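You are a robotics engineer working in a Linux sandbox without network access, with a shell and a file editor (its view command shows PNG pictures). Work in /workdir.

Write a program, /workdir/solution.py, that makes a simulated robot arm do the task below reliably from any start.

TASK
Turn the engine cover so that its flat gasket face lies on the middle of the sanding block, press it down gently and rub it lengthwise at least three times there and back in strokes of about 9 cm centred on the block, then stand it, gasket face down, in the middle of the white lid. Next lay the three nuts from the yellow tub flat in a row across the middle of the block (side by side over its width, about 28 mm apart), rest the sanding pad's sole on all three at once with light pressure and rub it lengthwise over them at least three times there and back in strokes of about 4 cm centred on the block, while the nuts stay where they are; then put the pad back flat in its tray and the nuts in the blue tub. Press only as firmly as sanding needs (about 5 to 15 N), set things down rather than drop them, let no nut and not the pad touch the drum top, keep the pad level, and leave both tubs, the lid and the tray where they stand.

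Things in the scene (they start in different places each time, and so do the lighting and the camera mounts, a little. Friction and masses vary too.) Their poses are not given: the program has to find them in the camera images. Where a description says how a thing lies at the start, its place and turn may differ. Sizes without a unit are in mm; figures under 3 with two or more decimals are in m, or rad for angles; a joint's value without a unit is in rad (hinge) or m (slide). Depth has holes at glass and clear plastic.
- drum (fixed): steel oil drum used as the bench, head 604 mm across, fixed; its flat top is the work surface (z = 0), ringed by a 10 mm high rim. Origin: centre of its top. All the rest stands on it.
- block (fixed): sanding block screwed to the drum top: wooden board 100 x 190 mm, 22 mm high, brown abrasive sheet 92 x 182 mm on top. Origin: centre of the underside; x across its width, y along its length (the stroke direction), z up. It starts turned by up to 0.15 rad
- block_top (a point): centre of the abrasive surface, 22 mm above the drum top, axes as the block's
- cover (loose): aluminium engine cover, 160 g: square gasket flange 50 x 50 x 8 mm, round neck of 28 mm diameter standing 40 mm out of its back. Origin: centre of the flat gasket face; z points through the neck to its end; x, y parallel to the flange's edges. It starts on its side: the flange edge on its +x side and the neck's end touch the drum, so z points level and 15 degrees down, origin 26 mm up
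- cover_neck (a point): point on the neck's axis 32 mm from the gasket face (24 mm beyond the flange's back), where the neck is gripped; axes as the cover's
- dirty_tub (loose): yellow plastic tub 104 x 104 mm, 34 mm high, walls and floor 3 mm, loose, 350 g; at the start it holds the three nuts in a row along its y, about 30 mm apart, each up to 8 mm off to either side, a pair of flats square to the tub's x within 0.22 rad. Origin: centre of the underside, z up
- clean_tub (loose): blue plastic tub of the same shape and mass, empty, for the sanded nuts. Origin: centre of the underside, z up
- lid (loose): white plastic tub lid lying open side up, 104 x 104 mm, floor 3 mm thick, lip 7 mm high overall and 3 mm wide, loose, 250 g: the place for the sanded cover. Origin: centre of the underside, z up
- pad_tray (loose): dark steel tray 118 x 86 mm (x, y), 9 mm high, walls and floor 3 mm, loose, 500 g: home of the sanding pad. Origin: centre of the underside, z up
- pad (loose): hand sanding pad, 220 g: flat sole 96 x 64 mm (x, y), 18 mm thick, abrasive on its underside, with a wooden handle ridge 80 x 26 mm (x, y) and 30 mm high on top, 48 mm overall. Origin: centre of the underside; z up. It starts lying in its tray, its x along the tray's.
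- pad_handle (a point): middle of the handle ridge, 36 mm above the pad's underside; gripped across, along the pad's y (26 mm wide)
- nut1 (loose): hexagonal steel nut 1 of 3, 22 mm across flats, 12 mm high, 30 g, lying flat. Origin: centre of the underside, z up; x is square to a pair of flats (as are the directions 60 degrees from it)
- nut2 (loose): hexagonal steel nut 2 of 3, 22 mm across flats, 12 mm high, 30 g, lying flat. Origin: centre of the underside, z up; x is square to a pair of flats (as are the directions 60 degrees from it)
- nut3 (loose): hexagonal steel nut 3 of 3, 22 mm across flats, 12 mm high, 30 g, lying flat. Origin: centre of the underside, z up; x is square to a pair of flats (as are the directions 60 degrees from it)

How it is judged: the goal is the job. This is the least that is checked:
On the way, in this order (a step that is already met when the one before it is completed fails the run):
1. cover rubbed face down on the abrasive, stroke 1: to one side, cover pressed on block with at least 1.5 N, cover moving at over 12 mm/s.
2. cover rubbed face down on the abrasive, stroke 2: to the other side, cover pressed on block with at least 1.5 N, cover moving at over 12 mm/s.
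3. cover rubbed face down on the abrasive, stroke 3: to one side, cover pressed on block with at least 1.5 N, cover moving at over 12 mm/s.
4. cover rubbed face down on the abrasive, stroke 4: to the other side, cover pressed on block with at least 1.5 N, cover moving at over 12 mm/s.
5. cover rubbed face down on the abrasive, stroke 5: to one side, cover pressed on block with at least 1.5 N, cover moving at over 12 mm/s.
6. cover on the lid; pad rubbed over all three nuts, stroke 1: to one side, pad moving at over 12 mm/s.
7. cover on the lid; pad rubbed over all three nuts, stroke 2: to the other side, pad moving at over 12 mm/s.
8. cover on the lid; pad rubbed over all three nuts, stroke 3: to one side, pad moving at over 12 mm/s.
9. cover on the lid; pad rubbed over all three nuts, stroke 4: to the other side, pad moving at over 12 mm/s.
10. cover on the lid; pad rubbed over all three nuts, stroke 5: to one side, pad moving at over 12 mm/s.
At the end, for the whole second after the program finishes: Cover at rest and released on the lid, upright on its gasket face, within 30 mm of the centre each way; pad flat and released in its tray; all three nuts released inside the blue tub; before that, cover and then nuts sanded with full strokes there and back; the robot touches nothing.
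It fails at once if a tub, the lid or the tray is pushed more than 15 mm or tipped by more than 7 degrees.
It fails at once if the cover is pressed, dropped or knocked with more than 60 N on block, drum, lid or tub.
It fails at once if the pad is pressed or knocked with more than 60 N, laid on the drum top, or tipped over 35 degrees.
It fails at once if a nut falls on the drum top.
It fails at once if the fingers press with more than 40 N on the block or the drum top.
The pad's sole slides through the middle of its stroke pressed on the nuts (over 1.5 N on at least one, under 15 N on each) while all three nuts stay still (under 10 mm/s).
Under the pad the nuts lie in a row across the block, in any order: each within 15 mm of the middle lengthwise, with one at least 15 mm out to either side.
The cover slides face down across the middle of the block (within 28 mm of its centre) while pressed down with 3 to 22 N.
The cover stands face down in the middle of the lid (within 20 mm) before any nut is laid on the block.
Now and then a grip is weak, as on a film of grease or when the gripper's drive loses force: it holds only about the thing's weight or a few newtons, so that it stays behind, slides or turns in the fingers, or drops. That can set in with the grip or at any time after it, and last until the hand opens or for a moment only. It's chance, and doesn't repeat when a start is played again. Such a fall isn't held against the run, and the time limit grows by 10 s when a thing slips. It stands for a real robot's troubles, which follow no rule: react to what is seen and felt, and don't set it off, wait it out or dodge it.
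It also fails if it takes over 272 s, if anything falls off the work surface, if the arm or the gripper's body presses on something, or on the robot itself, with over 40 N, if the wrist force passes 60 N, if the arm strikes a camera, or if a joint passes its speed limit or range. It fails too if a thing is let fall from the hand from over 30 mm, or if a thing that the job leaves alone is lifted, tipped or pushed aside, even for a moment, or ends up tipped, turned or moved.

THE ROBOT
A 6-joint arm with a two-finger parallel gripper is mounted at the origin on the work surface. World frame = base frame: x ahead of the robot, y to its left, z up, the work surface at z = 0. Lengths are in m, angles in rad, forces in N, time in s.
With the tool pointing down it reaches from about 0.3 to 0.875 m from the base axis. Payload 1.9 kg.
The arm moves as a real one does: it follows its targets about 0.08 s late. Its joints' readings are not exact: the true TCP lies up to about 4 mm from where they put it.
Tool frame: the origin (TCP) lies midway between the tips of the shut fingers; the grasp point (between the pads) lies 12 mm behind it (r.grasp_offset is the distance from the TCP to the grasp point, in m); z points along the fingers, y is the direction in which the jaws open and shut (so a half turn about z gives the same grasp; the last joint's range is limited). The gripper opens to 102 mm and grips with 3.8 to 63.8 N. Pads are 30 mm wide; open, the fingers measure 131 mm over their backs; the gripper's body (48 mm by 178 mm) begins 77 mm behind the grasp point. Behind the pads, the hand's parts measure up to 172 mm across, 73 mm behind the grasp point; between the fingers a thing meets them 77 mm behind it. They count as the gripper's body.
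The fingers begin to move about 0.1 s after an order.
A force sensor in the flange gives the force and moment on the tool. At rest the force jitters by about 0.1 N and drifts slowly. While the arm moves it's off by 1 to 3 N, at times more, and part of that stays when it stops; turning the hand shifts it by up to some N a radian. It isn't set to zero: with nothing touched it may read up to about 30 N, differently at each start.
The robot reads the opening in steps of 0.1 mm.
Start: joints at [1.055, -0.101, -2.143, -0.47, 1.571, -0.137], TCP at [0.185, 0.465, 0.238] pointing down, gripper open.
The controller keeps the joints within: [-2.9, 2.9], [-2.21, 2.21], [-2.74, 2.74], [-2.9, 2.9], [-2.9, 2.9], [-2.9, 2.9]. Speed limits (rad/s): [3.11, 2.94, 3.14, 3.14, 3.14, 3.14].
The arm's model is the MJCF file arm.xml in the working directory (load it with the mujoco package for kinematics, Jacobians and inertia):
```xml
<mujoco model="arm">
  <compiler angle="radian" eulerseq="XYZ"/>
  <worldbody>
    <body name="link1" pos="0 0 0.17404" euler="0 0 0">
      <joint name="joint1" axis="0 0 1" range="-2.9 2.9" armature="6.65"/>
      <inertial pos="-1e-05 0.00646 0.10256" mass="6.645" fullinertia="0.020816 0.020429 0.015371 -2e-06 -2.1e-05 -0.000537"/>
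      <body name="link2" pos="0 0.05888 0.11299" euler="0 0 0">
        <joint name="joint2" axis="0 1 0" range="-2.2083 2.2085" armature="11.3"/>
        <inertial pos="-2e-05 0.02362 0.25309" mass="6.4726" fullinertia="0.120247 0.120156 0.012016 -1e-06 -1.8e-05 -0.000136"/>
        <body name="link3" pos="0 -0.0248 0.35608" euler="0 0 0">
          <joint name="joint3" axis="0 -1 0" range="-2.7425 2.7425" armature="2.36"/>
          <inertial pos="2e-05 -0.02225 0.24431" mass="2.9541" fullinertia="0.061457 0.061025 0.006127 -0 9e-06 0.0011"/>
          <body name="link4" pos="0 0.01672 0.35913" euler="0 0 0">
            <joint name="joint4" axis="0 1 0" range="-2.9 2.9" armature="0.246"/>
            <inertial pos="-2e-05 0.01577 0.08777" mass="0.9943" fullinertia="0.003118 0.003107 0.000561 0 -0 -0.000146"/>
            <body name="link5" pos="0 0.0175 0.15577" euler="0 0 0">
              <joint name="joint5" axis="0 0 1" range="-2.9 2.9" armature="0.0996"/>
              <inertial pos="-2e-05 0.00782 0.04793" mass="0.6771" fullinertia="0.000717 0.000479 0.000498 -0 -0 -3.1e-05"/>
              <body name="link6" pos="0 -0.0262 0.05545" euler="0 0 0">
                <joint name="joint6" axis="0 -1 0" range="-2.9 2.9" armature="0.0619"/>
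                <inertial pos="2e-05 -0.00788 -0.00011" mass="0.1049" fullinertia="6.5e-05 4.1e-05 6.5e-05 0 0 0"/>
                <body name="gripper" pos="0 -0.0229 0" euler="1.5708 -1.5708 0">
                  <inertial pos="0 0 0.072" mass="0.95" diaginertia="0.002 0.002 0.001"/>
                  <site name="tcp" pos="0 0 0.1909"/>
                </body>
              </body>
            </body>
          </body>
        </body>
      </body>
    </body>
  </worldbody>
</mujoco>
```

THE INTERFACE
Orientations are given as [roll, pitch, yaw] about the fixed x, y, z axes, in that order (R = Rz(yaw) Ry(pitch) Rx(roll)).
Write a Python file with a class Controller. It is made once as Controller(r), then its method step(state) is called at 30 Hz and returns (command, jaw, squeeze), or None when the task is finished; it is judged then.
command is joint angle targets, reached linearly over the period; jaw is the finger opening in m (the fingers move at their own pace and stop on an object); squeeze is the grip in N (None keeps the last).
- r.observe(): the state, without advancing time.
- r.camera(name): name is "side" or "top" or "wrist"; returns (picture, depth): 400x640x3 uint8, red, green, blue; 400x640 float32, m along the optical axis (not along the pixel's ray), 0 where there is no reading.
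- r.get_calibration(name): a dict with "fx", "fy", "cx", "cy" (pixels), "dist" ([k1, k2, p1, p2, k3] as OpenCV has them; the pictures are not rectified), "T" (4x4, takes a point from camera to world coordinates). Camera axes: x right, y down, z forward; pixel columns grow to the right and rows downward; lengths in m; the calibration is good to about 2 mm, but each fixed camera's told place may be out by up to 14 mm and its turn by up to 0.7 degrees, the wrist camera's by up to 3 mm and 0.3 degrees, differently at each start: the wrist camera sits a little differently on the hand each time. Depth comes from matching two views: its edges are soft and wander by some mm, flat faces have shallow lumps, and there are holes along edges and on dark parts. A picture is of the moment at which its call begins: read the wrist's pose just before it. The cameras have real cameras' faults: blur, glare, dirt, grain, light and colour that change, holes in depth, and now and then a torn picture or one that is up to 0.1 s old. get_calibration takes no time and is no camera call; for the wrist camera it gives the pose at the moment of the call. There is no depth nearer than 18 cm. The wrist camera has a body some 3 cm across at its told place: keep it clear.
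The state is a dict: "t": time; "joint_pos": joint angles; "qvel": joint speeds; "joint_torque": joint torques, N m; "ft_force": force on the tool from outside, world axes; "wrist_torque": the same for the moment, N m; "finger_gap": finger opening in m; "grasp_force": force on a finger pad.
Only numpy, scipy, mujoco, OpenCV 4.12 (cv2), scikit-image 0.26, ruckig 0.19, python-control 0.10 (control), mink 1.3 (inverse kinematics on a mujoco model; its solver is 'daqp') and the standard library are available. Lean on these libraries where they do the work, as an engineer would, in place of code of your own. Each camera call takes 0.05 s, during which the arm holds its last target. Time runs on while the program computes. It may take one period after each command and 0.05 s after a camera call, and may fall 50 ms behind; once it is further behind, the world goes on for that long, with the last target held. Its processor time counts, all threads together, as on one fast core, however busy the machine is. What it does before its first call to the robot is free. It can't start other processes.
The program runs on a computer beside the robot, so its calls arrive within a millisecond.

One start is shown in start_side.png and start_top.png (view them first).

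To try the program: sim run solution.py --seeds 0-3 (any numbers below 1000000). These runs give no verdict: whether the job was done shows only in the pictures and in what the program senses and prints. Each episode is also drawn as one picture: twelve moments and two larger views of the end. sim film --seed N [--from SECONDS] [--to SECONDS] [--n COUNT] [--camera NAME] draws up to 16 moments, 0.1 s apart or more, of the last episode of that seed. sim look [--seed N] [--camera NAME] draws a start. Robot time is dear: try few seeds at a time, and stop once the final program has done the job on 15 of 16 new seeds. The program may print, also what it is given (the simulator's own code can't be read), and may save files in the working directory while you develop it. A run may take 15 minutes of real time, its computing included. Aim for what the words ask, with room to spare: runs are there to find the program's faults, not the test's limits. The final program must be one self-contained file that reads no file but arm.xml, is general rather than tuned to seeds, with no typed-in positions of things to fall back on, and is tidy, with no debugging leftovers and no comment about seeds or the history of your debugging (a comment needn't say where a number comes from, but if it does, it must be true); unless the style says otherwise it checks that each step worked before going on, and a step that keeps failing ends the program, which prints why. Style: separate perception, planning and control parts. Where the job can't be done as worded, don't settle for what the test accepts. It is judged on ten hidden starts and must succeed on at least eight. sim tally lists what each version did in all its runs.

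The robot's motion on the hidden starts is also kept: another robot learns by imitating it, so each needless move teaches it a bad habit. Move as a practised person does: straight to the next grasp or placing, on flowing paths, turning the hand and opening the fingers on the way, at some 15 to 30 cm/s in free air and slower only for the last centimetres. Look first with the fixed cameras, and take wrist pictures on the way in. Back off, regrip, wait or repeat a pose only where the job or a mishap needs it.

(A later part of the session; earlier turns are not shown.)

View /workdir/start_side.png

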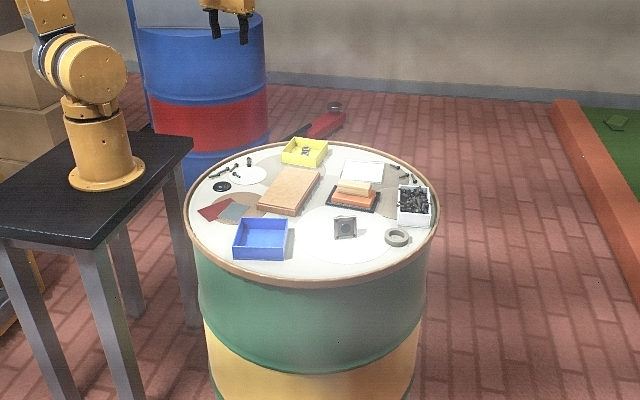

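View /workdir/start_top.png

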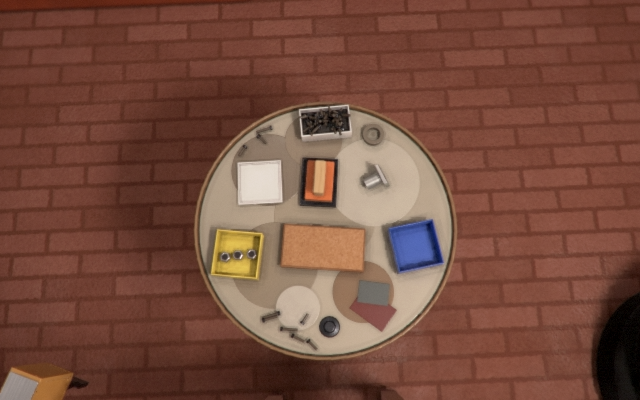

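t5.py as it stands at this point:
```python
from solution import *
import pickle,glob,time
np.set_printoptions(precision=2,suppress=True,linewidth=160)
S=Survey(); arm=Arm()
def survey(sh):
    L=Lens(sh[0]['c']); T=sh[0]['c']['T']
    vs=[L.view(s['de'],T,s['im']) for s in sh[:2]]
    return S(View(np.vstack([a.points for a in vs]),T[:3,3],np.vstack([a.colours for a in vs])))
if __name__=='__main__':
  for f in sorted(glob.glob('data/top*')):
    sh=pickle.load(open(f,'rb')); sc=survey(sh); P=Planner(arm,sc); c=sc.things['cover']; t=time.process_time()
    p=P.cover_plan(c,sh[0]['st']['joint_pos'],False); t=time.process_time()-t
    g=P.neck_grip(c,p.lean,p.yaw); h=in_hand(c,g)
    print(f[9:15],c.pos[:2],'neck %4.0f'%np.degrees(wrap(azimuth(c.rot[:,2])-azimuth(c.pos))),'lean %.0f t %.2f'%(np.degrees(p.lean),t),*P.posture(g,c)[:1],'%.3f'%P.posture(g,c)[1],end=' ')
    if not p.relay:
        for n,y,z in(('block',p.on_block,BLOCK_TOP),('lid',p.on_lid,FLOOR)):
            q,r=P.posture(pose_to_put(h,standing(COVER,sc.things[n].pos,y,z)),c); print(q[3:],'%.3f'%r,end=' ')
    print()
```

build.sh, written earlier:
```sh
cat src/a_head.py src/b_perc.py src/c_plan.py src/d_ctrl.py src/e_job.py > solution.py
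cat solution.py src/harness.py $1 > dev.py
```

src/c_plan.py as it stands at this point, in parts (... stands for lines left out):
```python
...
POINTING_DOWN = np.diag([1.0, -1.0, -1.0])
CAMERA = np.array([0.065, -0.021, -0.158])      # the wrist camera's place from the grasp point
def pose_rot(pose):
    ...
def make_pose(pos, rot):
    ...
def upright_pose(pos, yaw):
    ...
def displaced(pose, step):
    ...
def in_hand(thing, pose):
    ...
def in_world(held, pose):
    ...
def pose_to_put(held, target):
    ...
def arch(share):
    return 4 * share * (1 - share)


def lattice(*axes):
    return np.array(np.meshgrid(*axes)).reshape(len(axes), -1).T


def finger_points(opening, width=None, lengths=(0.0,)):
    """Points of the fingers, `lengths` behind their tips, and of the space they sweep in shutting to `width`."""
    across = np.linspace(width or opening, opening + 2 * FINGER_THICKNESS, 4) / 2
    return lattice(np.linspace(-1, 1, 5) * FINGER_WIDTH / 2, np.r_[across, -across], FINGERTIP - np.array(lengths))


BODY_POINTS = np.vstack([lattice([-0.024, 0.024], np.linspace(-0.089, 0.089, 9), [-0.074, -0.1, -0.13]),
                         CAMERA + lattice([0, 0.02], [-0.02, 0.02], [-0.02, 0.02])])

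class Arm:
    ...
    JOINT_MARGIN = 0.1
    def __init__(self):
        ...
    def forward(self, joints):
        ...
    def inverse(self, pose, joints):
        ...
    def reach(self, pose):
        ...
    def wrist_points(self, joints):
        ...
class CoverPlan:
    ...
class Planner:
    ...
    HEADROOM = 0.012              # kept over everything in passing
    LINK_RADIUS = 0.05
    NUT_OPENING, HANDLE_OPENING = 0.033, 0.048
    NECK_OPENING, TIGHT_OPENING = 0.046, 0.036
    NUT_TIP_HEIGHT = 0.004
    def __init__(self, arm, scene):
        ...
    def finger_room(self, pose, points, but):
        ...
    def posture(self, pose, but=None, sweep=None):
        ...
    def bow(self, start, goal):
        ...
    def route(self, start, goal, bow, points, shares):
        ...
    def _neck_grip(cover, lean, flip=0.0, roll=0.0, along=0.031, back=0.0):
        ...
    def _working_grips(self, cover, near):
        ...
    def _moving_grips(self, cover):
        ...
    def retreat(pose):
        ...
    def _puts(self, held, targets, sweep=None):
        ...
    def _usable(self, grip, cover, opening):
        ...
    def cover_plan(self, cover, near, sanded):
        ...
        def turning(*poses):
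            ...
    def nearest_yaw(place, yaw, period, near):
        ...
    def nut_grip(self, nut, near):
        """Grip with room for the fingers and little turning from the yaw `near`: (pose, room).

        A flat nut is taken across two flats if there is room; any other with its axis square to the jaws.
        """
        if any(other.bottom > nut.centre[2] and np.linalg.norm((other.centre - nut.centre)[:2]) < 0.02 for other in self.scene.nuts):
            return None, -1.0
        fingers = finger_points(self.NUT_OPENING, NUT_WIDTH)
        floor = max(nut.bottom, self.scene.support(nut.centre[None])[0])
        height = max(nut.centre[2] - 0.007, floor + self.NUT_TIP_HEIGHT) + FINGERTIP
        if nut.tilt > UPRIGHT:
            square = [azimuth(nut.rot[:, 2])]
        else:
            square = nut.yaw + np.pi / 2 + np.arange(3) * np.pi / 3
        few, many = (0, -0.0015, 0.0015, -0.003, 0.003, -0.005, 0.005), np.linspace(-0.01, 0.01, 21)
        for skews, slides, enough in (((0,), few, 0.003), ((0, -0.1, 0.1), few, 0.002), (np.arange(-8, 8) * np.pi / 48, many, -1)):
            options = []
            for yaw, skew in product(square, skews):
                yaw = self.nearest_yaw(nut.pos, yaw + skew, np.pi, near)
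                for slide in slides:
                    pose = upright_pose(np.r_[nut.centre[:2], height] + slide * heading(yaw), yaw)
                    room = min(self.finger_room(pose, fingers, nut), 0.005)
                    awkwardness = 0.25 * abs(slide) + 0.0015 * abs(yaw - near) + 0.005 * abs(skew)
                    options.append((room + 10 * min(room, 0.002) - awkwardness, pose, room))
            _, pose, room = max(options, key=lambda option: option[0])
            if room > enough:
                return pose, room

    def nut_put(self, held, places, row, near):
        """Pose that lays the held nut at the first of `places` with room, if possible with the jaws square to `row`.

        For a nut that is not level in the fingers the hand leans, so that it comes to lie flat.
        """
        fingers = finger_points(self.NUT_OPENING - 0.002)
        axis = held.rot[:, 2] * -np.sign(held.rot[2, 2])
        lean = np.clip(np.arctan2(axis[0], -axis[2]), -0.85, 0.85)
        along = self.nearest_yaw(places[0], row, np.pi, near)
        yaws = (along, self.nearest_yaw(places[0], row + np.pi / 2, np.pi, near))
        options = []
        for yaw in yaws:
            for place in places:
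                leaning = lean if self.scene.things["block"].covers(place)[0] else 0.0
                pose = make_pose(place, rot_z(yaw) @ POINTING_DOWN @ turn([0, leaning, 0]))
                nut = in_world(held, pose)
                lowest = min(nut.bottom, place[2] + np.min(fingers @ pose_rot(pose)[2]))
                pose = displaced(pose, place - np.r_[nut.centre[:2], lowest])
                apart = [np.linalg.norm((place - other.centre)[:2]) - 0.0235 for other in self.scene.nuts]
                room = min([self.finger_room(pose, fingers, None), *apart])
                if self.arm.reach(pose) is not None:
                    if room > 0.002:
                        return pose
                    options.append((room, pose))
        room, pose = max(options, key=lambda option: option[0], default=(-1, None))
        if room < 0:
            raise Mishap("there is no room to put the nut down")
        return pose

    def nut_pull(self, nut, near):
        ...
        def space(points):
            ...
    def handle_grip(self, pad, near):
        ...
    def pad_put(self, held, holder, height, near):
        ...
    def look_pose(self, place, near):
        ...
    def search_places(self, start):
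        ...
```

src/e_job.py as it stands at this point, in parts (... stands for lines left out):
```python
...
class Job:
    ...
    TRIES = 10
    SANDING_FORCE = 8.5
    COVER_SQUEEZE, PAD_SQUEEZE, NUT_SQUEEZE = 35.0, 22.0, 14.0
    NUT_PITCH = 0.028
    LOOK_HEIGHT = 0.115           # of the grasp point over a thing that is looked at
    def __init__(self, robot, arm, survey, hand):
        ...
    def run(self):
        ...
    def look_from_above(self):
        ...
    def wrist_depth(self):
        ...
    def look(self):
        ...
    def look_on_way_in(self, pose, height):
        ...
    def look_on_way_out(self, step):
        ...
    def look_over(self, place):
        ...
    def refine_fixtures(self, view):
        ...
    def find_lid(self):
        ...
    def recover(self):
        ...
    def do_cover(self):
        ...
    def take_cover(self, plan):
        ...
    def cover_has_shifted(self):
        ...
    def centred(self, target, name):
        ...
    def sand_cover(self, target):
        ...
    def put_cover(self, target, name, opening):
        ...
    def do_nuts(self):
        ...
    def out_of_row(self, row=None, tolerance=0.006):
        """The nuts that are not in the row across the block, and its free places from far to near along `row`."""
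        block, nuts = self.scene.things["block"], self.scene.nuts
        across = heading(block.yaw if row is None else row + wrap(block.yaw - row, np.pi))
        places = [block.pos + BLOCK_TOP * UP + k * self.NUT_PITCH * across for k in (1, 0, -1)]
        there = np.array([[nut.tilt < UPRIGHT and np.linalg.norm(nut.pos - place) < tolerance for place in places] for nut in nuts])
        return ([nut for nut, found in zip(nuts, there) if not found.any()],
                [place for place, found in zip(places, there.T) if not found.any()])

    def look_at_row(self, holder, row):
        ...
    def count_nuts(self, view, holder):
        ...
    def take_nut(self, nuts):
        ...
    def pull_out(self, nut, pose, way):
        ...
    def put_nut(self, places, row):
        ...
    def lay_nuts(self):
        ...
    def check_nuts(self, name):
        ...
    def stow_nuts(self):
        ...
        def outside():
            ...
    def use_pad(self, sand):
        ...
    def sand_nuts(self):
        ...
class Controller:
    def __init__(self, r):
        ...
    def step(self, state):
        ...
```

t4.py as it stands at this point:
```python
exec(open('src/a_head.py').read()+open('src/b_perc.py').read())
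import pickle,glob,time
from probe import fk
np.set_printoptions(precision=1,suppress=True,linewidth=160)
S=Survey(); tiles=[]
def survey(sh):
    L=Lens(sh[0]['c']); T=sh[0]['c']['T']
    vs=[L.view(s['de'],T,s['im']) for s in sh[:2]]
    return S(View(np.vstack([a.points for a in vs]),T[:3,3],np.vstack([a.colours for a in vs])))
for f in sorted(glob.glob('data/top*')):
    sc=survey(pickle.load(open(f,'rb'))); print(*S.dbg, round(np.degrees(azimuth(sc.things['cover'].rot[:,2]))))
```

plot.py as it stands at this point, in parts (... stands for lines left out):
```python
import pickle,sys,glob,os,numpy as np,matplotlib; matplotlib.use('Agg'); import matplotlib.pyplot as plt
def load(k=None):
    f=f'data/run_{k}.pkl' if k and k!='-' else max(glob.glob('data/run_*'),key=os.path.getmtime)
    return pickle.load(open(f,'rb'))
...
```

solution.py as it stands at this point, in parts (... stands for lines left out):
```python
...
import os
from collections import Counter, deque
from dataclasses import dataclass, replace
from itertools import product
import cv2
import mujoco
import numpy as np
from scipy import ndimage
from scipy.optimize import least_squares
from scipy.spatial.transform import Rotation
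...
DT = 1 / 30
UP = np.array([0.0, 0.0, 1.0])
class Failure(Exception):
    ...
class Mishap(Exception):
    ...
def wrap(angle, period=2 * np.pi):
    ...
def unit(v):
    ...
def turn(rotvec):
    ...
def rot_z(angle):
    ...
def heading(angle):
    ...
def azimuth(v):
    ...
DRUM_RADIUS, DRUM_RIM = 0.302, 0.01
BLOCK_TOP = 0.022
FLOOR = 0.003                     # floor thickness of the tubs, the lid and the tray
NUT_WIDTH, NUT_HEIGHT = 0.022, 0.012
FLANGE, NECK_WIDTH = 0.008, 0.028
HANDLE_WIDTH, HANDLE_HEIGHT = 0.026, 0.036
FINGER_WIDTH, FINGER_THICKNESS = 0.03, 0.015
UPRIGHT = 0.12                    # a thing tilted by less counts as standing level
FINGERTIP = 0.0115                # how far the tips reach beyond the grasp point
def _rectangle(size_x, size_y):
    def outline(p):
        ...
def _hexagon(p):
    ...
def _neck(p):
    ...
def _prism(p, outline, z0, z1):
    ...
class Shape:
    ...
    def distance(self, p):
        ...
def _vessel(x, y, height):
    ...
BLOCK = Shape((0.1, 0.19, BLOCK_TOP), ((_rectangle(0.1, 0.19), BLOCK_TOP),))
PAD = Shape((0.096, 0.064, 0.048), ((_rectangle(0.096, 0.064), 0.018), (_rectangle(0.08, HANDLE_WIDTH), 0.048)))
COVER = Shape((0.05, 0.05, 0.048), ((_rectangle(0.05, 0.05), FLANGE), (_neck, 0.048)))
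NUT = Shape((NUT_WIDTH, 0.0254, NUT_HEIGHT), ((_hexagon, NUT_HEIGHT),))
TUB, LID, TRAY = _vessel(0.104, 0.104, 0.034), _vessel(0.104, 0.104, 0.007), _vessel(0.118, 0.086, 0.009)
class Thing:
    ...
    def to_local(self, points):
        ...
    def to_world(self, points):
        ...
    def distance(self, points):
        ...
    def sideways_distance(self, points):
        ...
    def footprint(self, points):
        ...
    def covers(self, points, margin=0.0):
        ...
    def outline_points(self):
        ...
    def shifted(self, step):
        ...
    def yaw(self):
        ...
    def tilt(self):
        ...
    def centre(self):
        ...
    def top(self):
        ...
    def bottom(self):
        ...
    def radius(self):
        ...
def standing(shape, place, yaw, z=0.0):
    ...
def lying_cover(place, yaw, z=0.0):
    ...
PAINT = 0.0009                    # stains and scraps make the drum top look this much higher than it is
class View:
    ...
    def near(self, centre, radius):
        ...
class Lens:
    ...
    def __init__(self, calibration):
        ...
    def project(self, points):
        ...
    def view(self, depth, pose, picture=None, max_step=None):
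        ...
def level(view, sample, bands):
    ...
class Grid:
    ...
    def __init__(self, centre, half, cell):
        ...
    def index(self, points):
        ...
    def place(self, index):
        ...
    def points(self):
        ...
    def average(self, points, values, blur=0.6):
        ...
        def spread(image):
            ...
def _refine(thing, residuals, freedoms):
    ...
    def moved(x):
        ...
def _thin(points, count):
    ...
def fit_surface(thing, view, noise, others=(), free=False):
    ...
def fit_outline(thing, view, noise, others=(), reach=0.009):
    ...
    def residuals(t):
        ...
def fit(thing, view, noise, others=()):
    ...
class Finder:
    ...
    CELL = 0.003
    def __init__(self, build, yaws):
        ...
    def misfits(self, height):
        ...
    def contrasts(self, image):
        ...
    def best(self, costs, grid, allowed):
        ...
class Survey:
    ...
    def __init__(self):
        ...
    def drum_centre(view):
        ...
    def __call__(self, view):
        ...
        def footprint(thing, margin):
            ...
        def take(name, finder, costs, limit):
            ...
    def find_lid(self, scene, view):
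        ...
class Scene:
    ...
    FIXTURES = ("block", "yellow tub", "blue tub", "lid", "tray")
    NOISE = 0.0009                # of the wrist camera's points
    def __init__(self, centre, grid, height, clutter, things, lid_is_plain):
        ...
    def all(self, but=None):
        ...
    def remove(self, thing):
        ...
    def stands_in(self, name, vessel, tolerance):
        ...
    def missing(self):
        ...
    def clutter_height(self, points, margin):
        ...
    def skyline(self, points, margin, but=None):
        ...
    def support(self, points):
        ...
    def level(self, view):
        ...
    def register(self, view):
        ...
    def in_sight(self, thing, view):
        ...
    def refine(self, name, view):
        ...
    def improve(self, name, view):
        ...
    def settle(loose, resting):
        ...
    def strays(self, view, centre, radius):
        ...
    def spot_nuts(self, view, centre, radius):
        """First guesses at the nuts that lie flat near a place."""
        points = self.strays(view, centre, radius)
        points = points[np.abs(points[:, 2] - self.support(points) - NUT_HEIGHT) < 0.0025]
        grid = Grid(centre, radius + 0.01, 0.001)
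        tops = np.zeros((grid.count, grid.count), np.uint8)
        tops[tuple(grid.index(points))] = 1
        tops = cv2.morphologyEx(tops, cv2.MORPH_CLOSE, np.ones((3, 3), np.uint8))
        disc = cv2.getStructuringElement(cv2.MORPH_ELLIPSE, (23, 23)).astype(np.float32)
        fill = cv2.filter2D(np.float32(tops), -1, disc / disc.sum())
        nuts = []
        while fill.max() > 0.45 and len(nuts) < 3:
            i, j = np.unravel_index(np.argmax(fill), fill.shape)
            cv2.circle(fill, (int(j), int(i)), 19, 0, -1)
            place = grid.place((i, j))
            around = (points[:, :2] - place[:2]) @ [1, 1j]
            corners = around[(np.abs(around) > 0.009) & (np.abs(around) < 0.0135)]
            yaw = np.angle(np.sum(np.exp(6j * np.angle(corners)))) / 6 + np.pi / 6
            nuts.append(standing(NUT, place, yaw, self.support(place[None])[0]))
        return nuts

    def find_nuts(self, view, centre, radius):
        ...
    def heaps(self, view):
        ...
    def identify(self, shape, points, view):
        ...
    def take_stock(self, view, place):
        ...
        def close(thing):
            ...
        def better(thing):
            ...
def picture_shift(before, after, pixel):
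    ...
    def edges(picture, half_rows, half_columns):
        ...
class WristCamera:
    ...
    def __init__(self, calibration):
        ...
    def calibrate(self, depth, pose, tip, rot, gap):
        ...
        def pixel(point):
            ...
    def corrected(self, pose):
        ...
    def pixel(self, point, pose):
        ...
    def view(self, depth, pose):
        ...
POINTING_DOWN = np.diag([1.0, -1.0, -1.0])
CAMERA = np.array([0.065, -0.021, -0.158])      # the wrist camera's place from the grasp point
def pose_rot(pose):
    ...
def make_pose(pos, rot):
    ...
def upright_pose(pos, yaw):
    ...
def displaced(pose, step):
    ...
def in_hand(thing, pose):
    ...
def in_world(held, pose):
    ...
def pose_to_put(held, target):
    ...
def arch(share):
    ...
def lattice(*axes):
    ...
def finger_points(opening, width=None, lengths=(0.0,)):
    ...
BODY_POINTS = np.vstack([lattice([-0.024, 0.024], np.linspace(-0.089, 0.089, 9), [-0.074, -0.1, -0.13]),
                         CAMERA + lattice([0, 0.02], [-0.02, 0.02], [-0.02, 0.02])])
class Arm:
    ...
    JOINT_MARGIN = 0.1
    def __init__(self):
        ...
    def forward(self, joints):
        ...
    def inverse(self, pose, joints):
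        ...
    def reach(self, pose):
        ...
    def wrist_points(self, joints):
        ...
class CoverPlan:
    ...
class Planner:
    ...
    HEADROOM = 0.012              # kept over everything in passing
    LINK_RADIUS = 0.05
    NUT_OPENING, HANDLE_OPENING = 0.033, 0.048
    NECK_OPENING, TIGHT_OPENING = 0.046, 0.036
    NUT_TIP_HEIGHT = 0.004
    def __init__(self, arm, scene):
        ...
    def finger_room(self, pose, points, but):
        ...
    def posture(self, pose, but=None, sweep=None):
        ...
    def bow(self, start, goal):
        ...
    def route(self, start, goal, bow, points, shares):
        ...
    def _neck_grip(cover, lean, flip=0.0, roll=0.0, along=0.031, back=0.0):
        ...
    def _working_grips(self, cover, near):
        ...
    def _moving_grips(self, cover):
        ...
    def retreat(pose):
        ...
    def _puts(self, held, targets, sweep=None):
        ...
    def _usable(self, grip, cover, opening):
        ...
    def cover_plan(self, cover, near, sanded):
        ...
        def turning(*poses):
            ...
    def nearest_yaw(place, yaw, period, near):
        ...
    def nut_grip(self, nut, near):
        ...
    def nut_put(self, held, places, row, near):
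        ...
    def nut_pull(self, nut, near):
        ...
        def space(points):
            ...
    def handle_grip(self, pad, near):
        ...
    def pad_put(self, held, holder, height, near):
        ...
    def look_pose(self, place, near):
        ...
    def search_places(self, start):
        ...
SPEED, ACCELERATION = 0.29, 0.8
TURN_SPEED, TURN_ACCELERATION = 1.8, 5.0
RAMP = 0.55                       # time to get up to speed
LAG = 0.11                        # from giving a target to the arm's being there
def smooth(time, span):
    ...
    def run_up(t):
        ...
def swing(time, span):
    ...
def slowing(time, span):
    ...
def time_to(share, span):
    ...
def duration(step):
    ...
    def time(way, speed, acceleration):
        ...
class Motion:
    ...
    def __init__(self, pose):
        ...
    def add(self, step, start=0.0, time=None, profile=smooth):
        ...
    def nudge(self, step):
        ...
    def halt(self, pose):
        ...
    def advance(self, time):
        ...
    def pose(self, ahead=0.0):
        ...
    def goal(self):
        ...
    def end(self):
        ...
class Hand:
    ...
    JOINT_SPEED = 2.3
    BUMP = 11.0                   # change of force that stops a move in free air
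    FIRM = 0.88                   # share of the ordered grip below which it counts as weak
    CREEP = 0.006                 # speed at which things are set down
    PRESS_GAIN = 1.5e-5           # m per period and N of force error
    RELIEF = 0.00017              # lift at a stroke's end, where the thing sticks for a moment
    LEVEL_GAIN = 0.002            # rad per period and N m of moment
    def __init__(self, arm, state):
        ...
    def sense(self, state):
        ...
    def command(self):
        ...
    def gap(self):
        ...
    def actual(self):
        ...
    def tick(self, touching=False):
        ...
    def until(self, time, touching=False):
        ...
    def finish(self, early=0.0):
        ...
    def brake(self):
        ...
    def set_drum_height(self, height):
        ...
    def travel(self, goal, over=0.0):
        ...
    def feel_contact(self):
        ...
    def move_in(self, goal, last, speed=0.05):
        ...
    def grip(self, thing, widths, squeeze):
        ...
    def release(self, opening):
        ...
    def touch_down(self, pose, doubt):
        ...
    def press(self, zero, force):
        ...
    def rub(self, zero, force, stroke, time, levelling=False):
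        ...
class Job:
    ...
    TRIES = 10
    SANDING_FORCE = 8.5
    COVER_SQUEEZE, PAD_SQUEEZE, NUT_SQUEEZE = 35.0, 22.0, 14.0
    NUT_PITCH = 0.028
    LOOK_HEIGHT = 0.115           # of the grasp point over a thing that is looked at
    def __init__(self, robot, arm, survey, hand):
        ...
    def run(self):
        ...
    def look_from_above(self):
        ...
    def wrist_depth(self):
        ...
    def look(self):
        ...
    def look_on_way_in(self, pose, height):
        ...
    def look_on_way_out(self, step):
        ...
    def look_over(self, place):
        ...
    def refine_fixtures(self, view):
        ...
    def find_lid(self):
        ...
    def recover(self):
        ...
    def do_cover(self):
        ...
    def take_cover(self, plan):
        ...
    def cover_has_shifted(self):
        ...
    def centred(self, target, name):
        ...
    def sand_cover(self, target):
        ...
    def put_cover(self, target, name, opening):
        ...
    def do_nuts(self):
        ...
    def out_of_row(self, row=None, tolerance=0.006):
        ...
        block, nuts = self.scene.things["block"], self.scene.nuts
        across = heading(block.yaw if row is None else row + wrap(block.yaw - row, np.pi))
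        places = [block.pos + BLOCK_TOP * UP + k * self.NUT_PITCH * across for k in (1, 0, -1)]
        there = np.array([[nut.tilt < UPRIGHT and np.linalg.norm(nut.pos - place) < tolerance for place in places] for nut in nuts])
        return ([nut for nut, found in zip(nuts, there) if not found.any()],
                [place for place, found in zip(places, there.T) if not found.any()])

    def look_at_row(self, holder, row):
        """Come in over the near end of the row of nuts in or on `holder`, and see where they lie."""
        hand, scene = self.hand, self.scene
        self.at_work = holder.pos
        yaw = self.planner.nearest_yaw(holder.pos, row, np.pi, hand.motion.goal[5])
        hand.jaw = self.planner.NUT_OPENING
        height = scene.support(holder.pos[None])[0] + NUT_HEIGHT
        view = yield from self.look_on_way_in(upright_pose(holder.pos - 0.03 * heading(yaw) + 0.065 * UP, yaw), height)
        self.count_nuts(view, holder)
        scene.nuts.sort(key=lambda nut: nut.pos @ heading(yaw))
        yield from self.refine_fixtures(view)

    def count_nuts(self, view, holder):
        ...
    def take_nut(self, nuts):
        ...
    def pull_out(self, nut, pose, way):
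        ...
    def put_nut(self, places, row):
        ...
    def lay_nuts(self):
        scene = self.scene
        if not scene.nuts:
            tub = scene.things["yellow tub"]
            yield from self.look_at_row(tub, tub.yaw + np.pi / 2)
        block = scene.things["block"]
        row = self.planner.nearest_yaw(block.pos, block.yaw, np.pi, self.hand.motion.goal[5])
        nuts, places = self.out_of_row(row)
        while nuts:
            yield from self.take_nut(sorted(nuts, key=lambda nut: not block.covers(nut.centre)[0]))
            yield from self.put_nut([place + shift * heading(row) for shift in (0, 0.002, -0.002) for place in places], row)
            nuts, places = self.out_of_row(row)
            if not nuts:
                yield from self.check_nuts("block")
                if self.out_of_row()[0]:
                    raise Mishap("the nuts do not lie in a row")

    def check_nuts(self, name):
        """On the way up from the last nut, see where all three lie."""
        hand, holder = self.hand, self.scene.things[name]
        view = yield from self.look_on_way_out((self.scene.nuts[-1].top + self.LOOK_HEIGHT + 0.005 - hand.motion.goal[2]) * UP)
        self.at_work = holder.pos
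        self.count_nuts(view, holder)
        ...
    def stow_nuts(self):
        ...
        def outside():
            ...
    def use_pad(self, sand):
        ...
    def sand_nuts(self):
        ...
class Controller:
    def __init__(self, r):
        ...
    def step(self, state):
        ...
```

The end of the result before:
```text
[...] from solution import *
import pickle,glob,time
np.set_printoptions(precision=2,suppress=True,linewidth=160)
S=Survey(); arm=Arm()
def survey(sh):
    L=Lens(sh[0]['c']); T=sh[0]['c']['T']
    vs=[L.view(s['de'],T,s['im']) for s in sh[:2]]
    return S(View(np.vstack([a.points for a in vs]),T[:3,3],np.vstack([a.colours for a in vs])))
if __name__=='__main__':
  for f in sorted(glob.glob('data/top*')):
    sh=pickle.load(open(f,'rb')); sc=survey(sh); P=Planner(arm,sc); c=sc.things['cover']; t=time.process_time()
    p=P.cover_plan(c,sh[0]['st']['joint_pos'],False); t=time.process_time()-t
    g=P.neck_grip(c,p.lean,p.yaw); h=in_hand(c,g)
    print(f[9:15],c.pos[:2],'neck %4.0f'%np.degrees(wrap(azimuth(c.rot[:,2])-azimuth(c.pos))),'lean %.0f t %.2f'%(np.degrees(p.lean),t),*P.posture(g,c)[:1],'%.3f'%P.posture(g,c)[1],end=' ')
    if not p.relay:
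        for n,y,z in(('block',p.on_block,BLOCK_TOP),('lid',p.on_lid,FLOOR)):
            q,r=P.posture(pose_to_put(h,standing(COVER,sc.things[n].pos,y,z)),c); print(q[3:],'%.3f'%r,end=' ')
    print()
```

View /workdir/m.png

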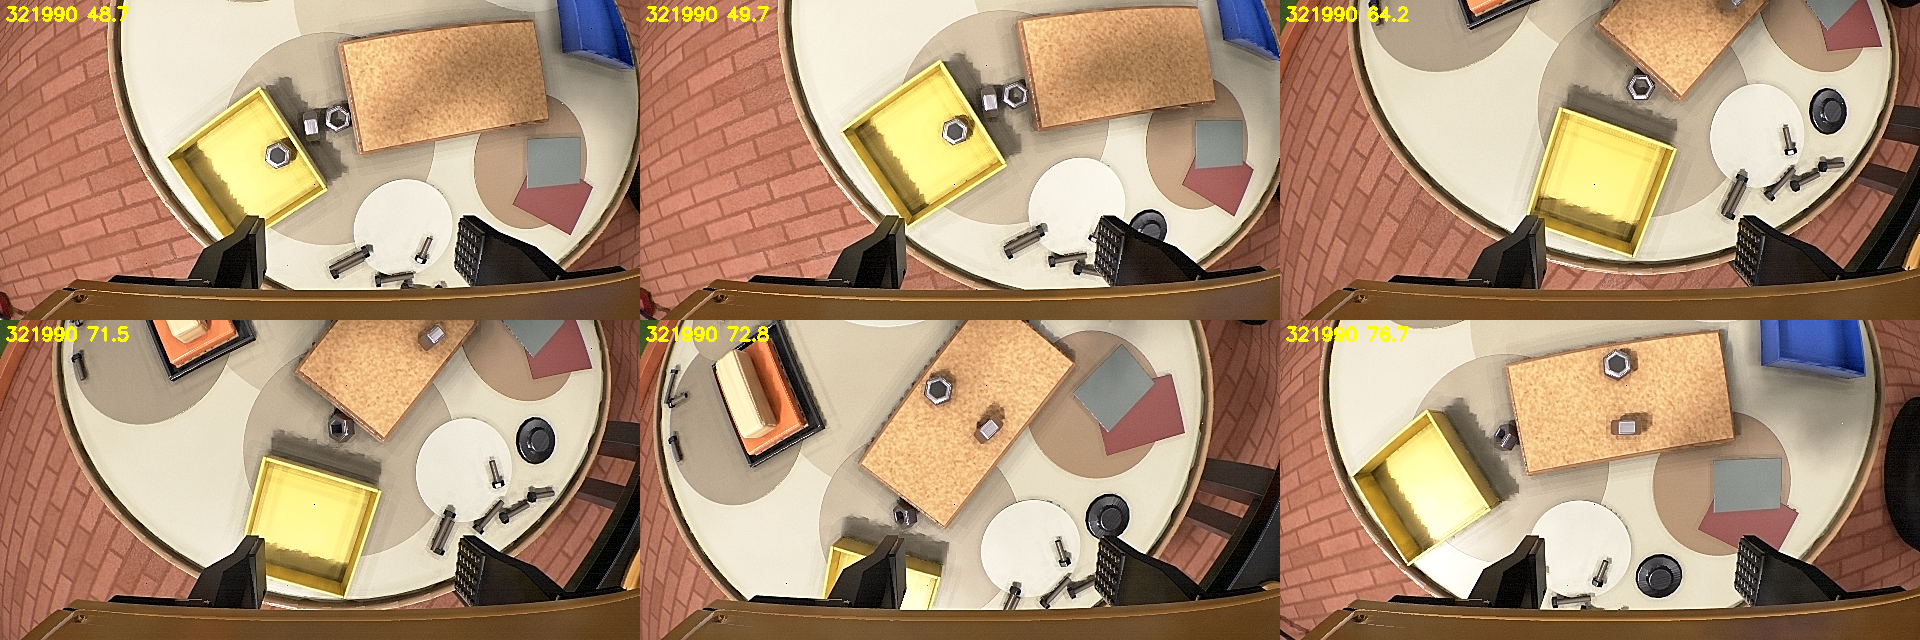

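```bash
cd /workdir && python - <<'E'
import re
def sub(f,a,b,n=1):
    s=open(f).read(); assert s.count(a)>=1,(f,a); open(f,'w').write(s.replace(a,b) if n==0 else s.replace(a,b,n))
c='src/c_plan.py'; e='src/e_job.py'
sub(c,'''def finger_points(opening, width=None, lengths=(0.0,)):
    """Points of the fingers, `lengths` behind their tips, and of the space they sweep in shutting to `width`."""
    across = np.linspace(width or opening, opening + 2 * FINGER_THICKNESS, 4) / 2
''','''def finger_points(opening, lengths=(0.0,), between=False):
    """Points of the fingers, `lengths` behind their tips, and if wanted of the space `between` them."""
    across = np.linspace(opening, opening + 2 * FINGER_THICKNESS, 4) / 2
    if between:
        across = np.r_[opening / 10, opening / 3, across]
''')
sub(c,"finger_points(self.NUT_OPENING, NUT_WIDTH)","finger_points(self.NUT_OPENING, between=True)")
sub(c,"room = min([self.finger_room(pose, fingers, None), *apart])","room = min([self.finger_room(displaced(pose, 0.0015 * UP), fingers, None), *apart])")
sub(e,'''        return ([nut for nut, found in zip(nuts, there) if not found.any()],''','''        for place, found in list(zip(places, there.any(axis=0))):
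            if not found:         # a nut that crowds a free place has to be moved too
                there[[np.linalg.norm(nut.pos - place) < 0.024 for nut in nuts]] = False
        return ([nut for nut, found in zip(nuts, there) if not found.any()],''')
E
sh build.sh; cat > t12.py <<'E'
from solution import *
from plot import load
from t5 import survey,arm
np.set_printoptions(precision=4,suppress=True,linewidth=160)
for k,ts in (('321990',[48.7,49.7,64.2,71.5,72.8,76.7]),('302668',[38.2,42,45.6,46.5])):
  sh,log=load(k); sc=survey(sh); W=WristCamera(sh[2]['c']); V=lambda s: sc.level(W.view(s['de'],s['c']['T']))
  sc.register(V(sh[3])); sc.things['cover']=standing(COVER,sc.things['lid'].pos,0,FLOOR); sc.nuts_found=True; P=Planner(arm,sc)
  for t in ts:
    v=V(min(sh,key=lambda s:abs(s['st']['t']-t))); sc.nuts=[]; sc.take_stock(v,sc.things['yellow tub'].pos)
    print(k,t,[(len(h),h.mean(0),round(h[:,2].max(),4)) for h in sc.heaps(v)])
    for n in sc.nuts:
        g,room=P.nut_grip(n,0); print('   ',n.centre,round(n.tilt,2),g,round(room*1e3,1),P.nut_pull(n,0) if room<.0012 else '')
E
OMP_NUM_THREADS=1 python t12.py
```

```text
321990 48.7 [(527, array([0.4803, 0.1233, 0.0172], dtype=float32), np.float32(0.0244)), (201, array([ 0.5238, -0.2287,  0.0207], dtype=float32), np.float32(0.0374)), (135, array([0.3449, 0.134 , 0.0093], dtype=float32), np.float32(0.0123))]
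    [0.4636 0.1685 0.009 ] 0.0 [ 0.4628  0.1734  0.0185  0.     -0.     -1.4153] 4.9 
321990 49.7 [(375, array([ 0.5202, -0.1401,  0.0216], dtype=float32), np.float32(0.0347)), (277, array([ 0.5204, -0.2075,  0.0144], dtype=float32), np.float32(0.0405)), (186, array([0.3445, 0.1334, 0.0097], dtype=float32), np.float32(0.0131))]
    [0.4629 0.1681 0.009 ] 0.0 [ 0.462   0.173   0.0185  0.     -0.     -1.3808] 5.0 
    [0.4798 0.1075 0.006 ] 0.0 [ 0.48    0.1125  0.0155  0.     -0.      1.541 ] -0.5 None
    [0.4795 0.1325 0.0115] 1.48 [ 0.4773  0.1392  0.016   0.     -0.     -1.2431] 1.5 
321990 64.2 [(314, array([0.299 , 0.0733, 0.0092], dtype=float32), np.float32(0.0128)), (171, array([0.3439, 0.1311, 0.0098], dtype=float32), np.float32(0.0137)), (160, array([0.3343, 0.0558, 0.0086], dtype=float32), np.float32(0.0136))]
    [0.4779 0.1065 0.006 ] 0.0 [ 0.4787  0.1165  0.0155  0.     -0.      1.4967] 4.8 
    [0.4645 0.001  0.0336] 1.48 [ 0.4645  0.001   0.0381  0.     -0.     -0.195 ] 5.0 
321990 71.5 [(362, array([0.2983, 0.0718, 0.0093], dtype=float32), np.float32(0.0134)), (174, array([0.3335, 0.0562, 0.0086], dtype=float32), np.float32(0.0121))]
    [0.4806 0.107  0.0121] 0.86 [ 0.4847  0.1161  0.0166  0.     -0.      1.1408] -5.1 (array([ 0.4806,  0.107 ,  0.036 ,  0.    , -0.    , -0.06  ]), array([0.0156, 0.0156, 0.    ]))
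    [0.4634 0.0019 0.0327] 1.52 [ 0.4634  0.0019  0.0375  0.     -0.     -0.2753] 5.0 
321990 72.8 [(211, array([0.7754, 0.142 , 0.0088], dtype=float32), np.float32(0.0128))]
    [ 0.5151 -0.0015  0.028 ] 0.0 [ 0.5151 -0.0015  0.0375  0.     -0.     -0.1015] 5.0 
    [0.462  0.0024 0.0333] 1.52 [ 0.462   0.0024  0.0378  0.     -0.     -0.2361] 5.0 
    [0.4808 0.1072 0.0119] 0.86 [ 0.4846  0.1164  0.0164  0.     -0.      1.1797] -2.8 (array([ 0.4808,  0.1072,  0.0399,  0.    , -0.    , -0.0443]), array([0.0156, 0.0156, 0.    ]))
321990 76.7 [(161, array([ 0.5206, -0.2454,  0.0192], dtype=float32), np.float32(0.0365)), (131, array([ 0.4839, -0.1929,  0.0329], dtype=float32), np.float32(0.0362))]
    [ 0.516  -0.0007  0.028 ] 0.0 [ 0.516  -0.0007  0.0375  0.     -0.     -0.124 ] 5.0 
    [0.4651 0.0036 0.0333] 1.5 [ 0.4651  0.0036  0.0378  0.     -0.     -0.2568] 5.0 
    [0.4819 0.1079 0.0119] 0.85 [ 0.4856  0.1172  0.0164  0.     -0.      1.1973] -2.7 (array([ 0.4819,  0.1079,  0.0398,  0.    , -0.    , -0.0626]), array([0.0156, 0.0156, 0.    ]))
302668 38.2 [(535, array([ 0.4979, -0.0955,  0.0167], dtype=float32), np.float32(0.0249)), (137, array([0.5952, 0.0245, 0.0073], dtype=float32), np.float32(0.0092))]
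    [0.5111 0.0128 0.028 ] 0.0 [ 0.5111  0.0128  0.0375  0.     -0.     -0.0828] 5.0 
302668 42 [(511, array([ 0.4997, -0.0954,  0.0168], dtype=float32), np.float32(0.0244)), (334, array([ 0.7669, -0.0312,  0.0361], dtype=float32), np.float32(0.0466)), (199, array([ 0.7594, -0.1045,  0.0144], dtype=float32), np.float32(0.0168)), (177, array([0.7982, 0.0485, 0.0353], dtype=float32), np.float32(0.0389)), (177, array([0.7768, 0.1453, 0.0079], dtype=float32), np.float32(0.0121))]
    [0.5132 0.0118 0.028 ] 0.0 [ 0.5132  0.0118  0.0375  0.     -0.     -0.0885] 5.0 
302668 45.6 [(501, array([ 0.4996, -0.0955,  0.0168], dtype=float32), np.float32(0.0244)), (328, array([ 0.7659, -0.031 ,  0.0362], dtype=float32), np.float32(0.0485)), (202, array([0.7945, 0.049 , 0.0354], dtype=float32), np.float32(0.039)), (171, array([0.7763, 0.1459, 0.0079], dtype=float32), np.float32(0.0119)), (146, array([ 0.7614, -0.102 ,  0.0143], dtype=float32), np.float32(0.0162))]
    [0.5129 0.0118 0.028 ] 0.0 [ 0.5129  0.0118  0.0375  0.     -0.     -0.0433] 5.0 
302668 46.5 [(504, array([ 0.4987, -0.0963,  0.0166], dtype=float32), np.float32(0.024)), (311, array([ 0.7671, -0.0391,  0.0357], dtype=float32), np.float32(0.047)), (190, array([ 0.761 , -0.1103,  0.0145], dtype=float32), np.float32(0.0164)), (124, array([0.776 , 0.1453, 0.0078], dtype=float32), np.float32(0.0127))]
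```

```bash
cd /workdir && cat > t13.py <<'E'
from solution import *
from solution import _refine,_thin
from plot import load,plt
from t5 import survey,arm
np.set_printoptions(precision=4,suppress=True,linewidth=160)
fig,ax=plt.subplots(2,3,figsize=(18,12)); ax=iter(ax.flat)
for k,ts,c in (('321990',[48.7,49.7],(.48,.12)),('302668',[38.2,42,45.6,46.5],(.51,-.1))):
  sh,log=load(k); sc=survey(sh); W=WristCamera(sh[2]['c']); V=lambda s: sc.level(W.view(s['de'],s['c']['T']))
  sc.register(V(sh[3])); sc.things['cover']=standing(COVER,sc.things['lid'].pos,0,FLOOR); sc.nuts_found=True; P=Planner(arm,sc)
  for t in ts:
    v=V(min(sh,key=lambda s:abs(s['st']['t']-t))); sc.nuts=[]; sc.take_stock(v,sc.things['yellow tub'].pos)
    a=next(ax); p=v.near(np.array(c),.05); a.scatter(p[:,0],p[:,1],c=p[:,2],s=6,cmap='nipy_spectral',vmin=0,vmax=.036); a.set_aspect(1); a.set_title(f'{k} {t} eye {v.eye}')
    s=sc.strays(v,np.array(c),.05); a.plot(s[:,0],s[:,1],'k.',ms=1)
    g=sc.spot_nuts(v,np.array(c),.05); print(t,[(n.pos,fit_outline(n,v,.0007,[],.004)[1]) for n in g], sc.clutter_height(np.array([[.52,-.1,0],[.5,-.0955,0]]),.006))
plt.tight_layout(); plt.savefig('m.png',dpi=80)
E
OMP_NUM_THREADS=1 python t13.py
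```

View /workdir/m.png

```text
48.7 [] [0. 0.]
49.7 [(array([0.48 , 0.108, 0.   ]), 0.006802721088435374)] [0. 0.]
38.2 [] [0. 0.]
42 [] [0. 0.]
45.6 [] [0. 0.]
46.5 [] [0. 0.]
```

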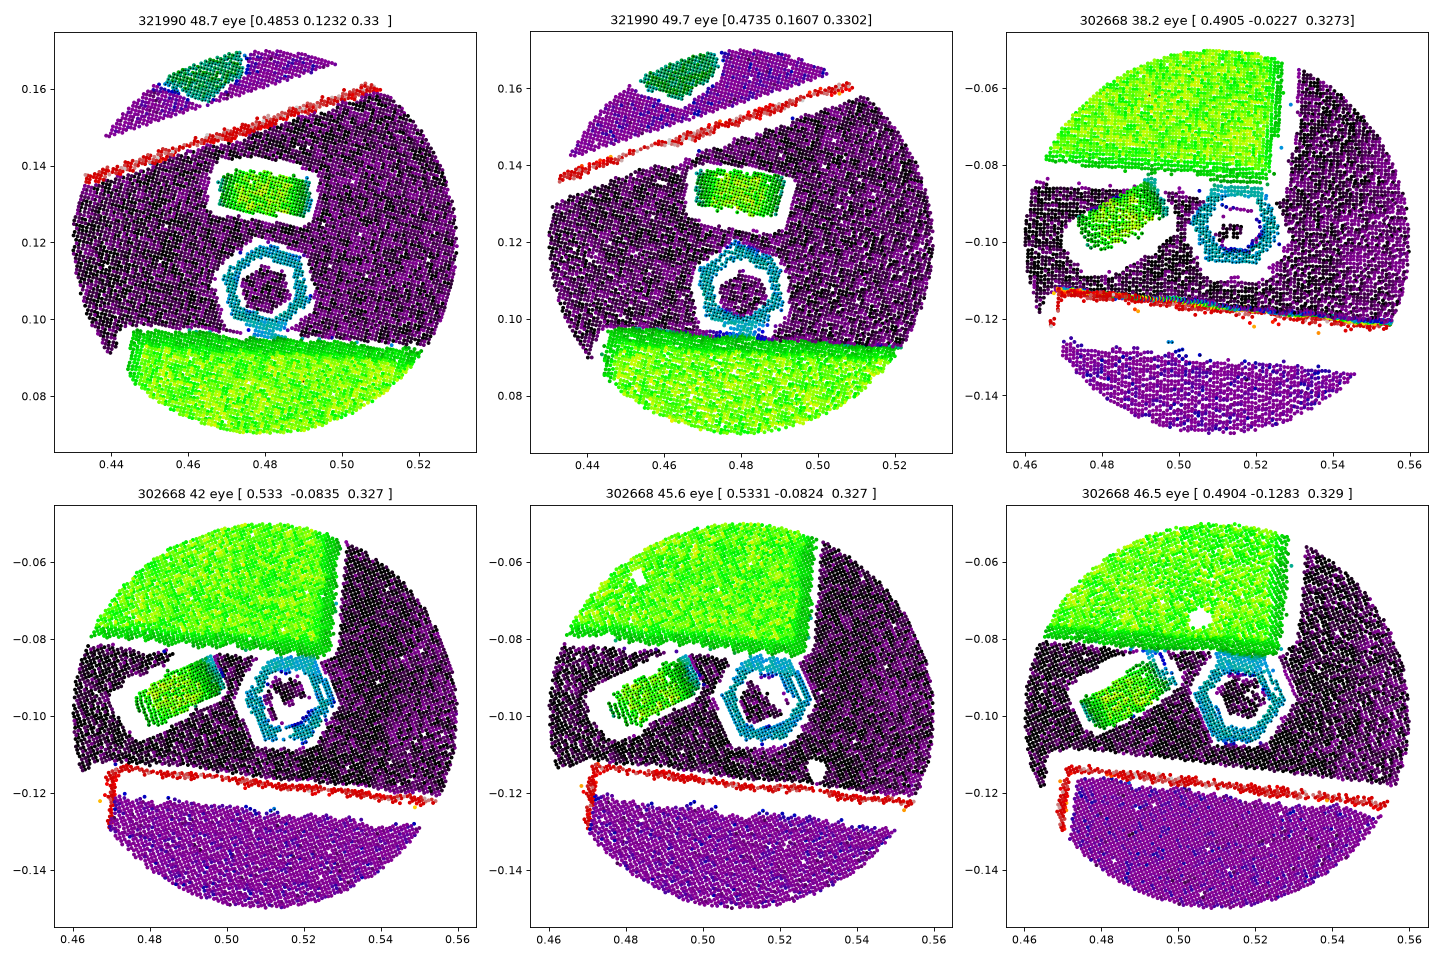

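```bash
cd /workdir && cat > sub.py <<'E'
def sub(f,a,b,n=1):
    s=open(f).read(); assert s.count(a)>=1,(f,a); open(f,'w').write(s.replace(a,b) if n==0 else s.replace(a,b,n))
a='src/a_head.py'; b='src/b_perc.py'; c='src/c_plan.py'; d='src/d_ctrl.py'; e='src/e_job.py'
E
cp solution.py old_solution.py; python - <<'E'
from sub import *
sub(b,'''        disc = cv2.getStructuringElement(cv2.MORPH_ELLIPSE, (23, 23)).astype(np.float32)
        fill = cv2.filter2D(np.float32(tops), -1, disc / disc.sum())
''','''        ring = np.float32(np.abs(np.hypot(*np.indices((23, 23)) - 11) - 9) < 2.2)      # the bore may show or not
        fill = cv2.filter2D(np.float32(tops), -1, ring / ring.sum())
''')
sub(b,"fill.max() > 0.45","fill.max() > 0.5")
E
sh build.sh; OMP_NUM_THREADS=1 python t12.py | cut -c1-200; cat > t14.py <<'E'
import solution as N, old_solution as O, numpy as np, glob, pickle
from t5 import survey
np.set_printoptions(precision=1,suppress=True,linewidth=160)
for f in sorted(glob.glob('data/run_*')):
    sh,log=pickle.load(open(f,'rb'))
    if len(sh)<6: continue
    try: sc=survey(sh)
    except Exception as ex: print(f,ex); continue
    W=N.WristCamera(sh[2]['c']); V=lambda s: sc.level(W.view(s['de'],s['c']['T'])); sc.register(V(sh[3])); sc.things['cover']=N.standing(N.COVER,sc.things['lid'].pos,0,N.FLOOR)
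    out=[]
    for s in sh[3:]:
        ph=[l['phase'] for l in log if l['t']<s['st']['t']-.02][-1]
        if 'look_at_row' in ph or 'check_nuts' in ph:
            v=V(s); h=min(('yellow tub','block','blue tub'),key=lambda n:np.linalg.norm(sc.things[n].pos[:2]-v.eye[:2])); sc.refine(h,v); p=sc.things[h].pos
            new=sc.find_nuts(v,p,.07); spot=N.Scene.spot_nuts; N.Scene.spot_nuts=O.Scene.spot_nuts; old=sc.find_nuts(v,p,.07); N.Scene.spot_nuts=spot
            out.append((len(old),len(new),round(1e3*max([min([np.linalg.norm(a.pos-b.pos) for b in old]+[1]) for a in new]+[0]),1),round(max([min([abs(N.wrap(a.yaw-b.yaw,np.pi/3)) for b in old if np.linalg.norm(a.pos-b.pos)<.005]+[1]) for a in new]+[0]),2)))
    print(f,[tuple(map(float,o)) for o in out])
E
OMP_NUM_THREADS=1 python t14.py
```

```text
321990 48.7 [(201, array([ 0.5238, -0.2287,  0.0207], dtype=float32), np.float32(0.0374)), (135, array([0.3449, 0.134 , 0.0093], dtype=float32), np.float32(0.0123))]
    [0.4635 0.1684 0.009 ] 0.0 [ 0.4628  0.1734  0.0185  0.     -0.     -1.4178] 4.8 
    [0.4804 0.1074 0.006 ] 0.0 [ 0.4808  0.1114  0.0155  0.     -0.      1.4707] -1.0 None
    [0.4798 0.1328 0.0116] 1.47 [ 0.4781  0.1396  0.0161  0.     -0.     -1.3238] 0.1 (array([ 0.4803,  0.1298,  0.0353,  0.    , -0.    ,  0.1617]), array([0.022, 0.   , 0.   ]))
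321990 49.7 [(375, array([ 0.5202, -0.1401,  0.0216], dtype=float32), np.float32(0.0347)), (277, array([ 0.5204, -0.2075,  0.0144], dtype=float32), np.float32(0.0405)), (186, array([0.3445, 0.1334, 0.
    [0.4629 0.1681 0.009 ] 0.0 [ 0.462   0.173   0.0185  0.     -0.     -1.3808] 5.0 
    [0.4798 0.1075 0.006 ] 0.0 [ 0.48    0.1125  0.0155  0.     -0.      1.5409] -0.5 None
    [0.4795 0.1325 0.0115] 1.48 [ 0.4773  0.1392  0.016   0.     -0.     -1.2431] 1.5 
321990 64.2 [(314, array([0.299 , 0.0733, 0.0092], dtype=float32), np.float32(0.0128)), (171, array([0.3439, 0.1311, 0.0098], dtype=float32), np.float32(0.0137)), (160, array([0.3343, 0.0558, 0.0086],
    [0.4779 0.1065 0.006 ] 0.0 [ 0.4787  0.1165  0.0155  0.     -0.      1.4967] 4.8 
    [0.4645 0.001  0.0336] 1.48 [ 0.4645  0.001   0.0381  0.     -0.     -0.195 ] 5.0 
321990 71.5 [(362, array([0.2983, 0.0718, 0.0093], dtype=float32), np.float32(0.0134)), (174, array([0.3335, 0.0562, 0.0086], dtype=float32), np.float32(0.0121))]
    [0.4806 0.107  0.0121] 0.86 [ 0.4847  0.1161  0.0166  0.     -0.      1.1408] -5.1 (array([ 0.4806,  0.107 ,  0.036 ,  0.    , -0.    , -0.06  ]), array([0.0156, 0.0156, 0.    ]))
    [0.4634 0.0019 0.0327] 1.52 [ 0.4634  0.0019  0.0375  0.     -0.     -0.2753] 5.0 
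321990 72.8 [(211, array([0.7754, 0.142 , 0.0088], dtype=float32), np.float32(0.0128))]
    [ 0.5151 -0.0015  0.028 ] 0.0 [ 0.5151 -0.0015  0.0375  0.     -0.     -0.1015] 5.0 
    [0.462  0.0024 0.0333] 1.52 [ 0.462   0.0024  0.0378  0.     -0.     -0.2361] 5.0 
    [0.4808 0.1072 0.0119] 0.86 [ 0.4846  0.1164  0.0164  0.     -0.      1.1797] -2.8 (array([ 0.4808,  0.1072,  0.0399,  0.    , -0.    , -0.0443]), array([0.0156, 0.0156, 0.    ]))
321990 76.7 [(161, array([ 0.5206, -0.2454,  0.0192], dtype=float32), np.float32(0.0365)), (131, array([ 0.4839, -0.1929,  0.0329], dtype=float32), np.float32(0.0362))]
    [ 0.516  -0.0007  0.028 ] 0.0 [ 0.516  -0.0007  0.0375  0.     -0.     -0.124 ] 5.0 
    [0.4651 0.0036 0.0333] 1.5 [ 0.4651  0.0036  0.0378  0.     -0.     -0.2568] 5.0 
    [0.4819 0.1079 0.0119] 0.85 [ 0.4856  0.1172  0.0164  0.     -0.      1.1973] -2.7 (array([ 0.4819,  0.1079,  0.0398,  0.    , -0.    , -0.0626]), array([0.0156, 0.0156, 0.    ]))
302668 38.2 [(137, array([0.5952, 0.0245, 0.0073], dtype=float32), np.float32(0.0092))]
    [0.5111 0.0128 0.028 ] 0.0 [ 0.5111  0.0128  0.0375  0.     -0.     -0.0828] 5.0 
    [ 0.5148 -0.0951  0.006 ] 0.0 [ 0.5202 -0.1036  0.0155  0.     -0.     -1.0049] -0.9 None
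    [ 0.4852 -0.0942  0.0114] 1.57 [ 0.4866 -0.1031  0.0159  0.     -0.     -1.4161] -6.8 None
302668 42 [(334, array([ 0.7669, -0.0312,  0.0361], dtype=float32), np.float32(0.0466)), (199, array([ 0.7594, -0.1045,  0.0144], dtype=float32), np.float32(0.0168)), (177, array([0.7982, 0.0485, 0.03
    [0.5132 0.0118 0.028 ] 0.0 [ 0.5132  0.0118  0.0375  0.     -0.     -0.0885] 5.0 
    [ 0.5161 -0.0952  0.006 ] 0.0 [ 0.5219 -0.1034  0.0155  0.     -0.     -0.9614] -0.9 None
    [ 0.4868 -0.0942  0.0115] 1.51 [ 0.4887 -0.1041  0.016   0.     -0.     -1.3808] -7.2 None
302668 45.6 [(328, array([ 0.7659, -0.031 ,  0.0362], dtype=float32), np.float32(0.0485)), (202, array([0.7945, 0.049 , 0.0354], dtype=float32), np.float32(0.039)), (171, array([0.7763, 0.1459, 0.0079
    [0.5129 0.0118 0.028 ] 0.0 [ 0.5129  0.0118  0.0375  0.     -0.     -0.0454] 5.0 
    [ 0.5164 -0.0951  0.006 ] 0.0 [ 0.5206 -0.103   0.0155  0.     -0.     -1.0789] -0.7 None
    [ 0.4864 -0.0945  0.0113] 1.49 [ 0.488  -0.1033  0.0158  0.     -0.     -1.399 ] -7.3 None
302668 46.5 [(311, array([ 0.7671, -0.0391,  0.0357], dtype=float32), np.float32(0.047)), (191, array([ 0.7611, -0.1102,  0.0145], dtype=float32), np.float32(0.0164)), (124, array([0.776 , 0.1453, 0.0
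    [ 0.5156 -0.0951  0.006 ] 0.0 [ 0.5211 -0.1035  0.0155  0.     -0.     -0.9888] -0.8 None
    [ 0.4859 -0.0944  0.0112] 1.5 [ 0.4872 -0.1033  0.0157  0.     -0.     -1.4253] -7.1 None
data/run_302668.pkl [(3.0, 3.0, 0.0, 0.0)]
data/run_307883.pkl []
data/run_310579.pkl [(3.0, 3.0, 0.0, 0.0), (3.0, 3.0, 0.0, 0.0), (3.0, 3.0, 0.2, 0.08), (3.0, 3.0, 0.0, 0.0)]
data/run_314636.pkl [(3.0, 3.0, 0.0, 0.0), (3.0, 3.0, 0.0, 0.03), (3.0, 3.0, 0.0, 0.0), (3.0, 3.0, 0.1, 0.05)]
data/run_321990.pkl [(3.0, 3.0, 0.0, 0.0)]
data/run_326203.pkl [(3.0, 3.0, 0.0, 0.0), (3.0, 3.0, 0.0, 0.0), (3.0, 3.0, 0.0, 0.0), (3.0, 3.0, 0.0, 0.0)]
data/run_326325.pkl [(3.0, 3.0, 0.0, 0.0), (3.0, 3.0, 0.0, 0.02), (3.0, 3.0, 0.0, 0.0), (3.0, 3.0, 0.0, 0.0)]
data/run_338424.pkl [(3.0, 3.0, 0.0, 0.0), (3.0, 3.0, 0.0, 0.0), (3.0, 3.0, 0.0, 0.0), (3.0, 3.0, 0.0, 0.0)]
data/run_345619.pkl [(3.0, 3.0, 0.0, 0.02), (3.0, 3.0, 0.0, 0.0), (3.0, 3.0, 0.1, 0.03), (3.0, 3.0, 0.0, 0.0)]
```

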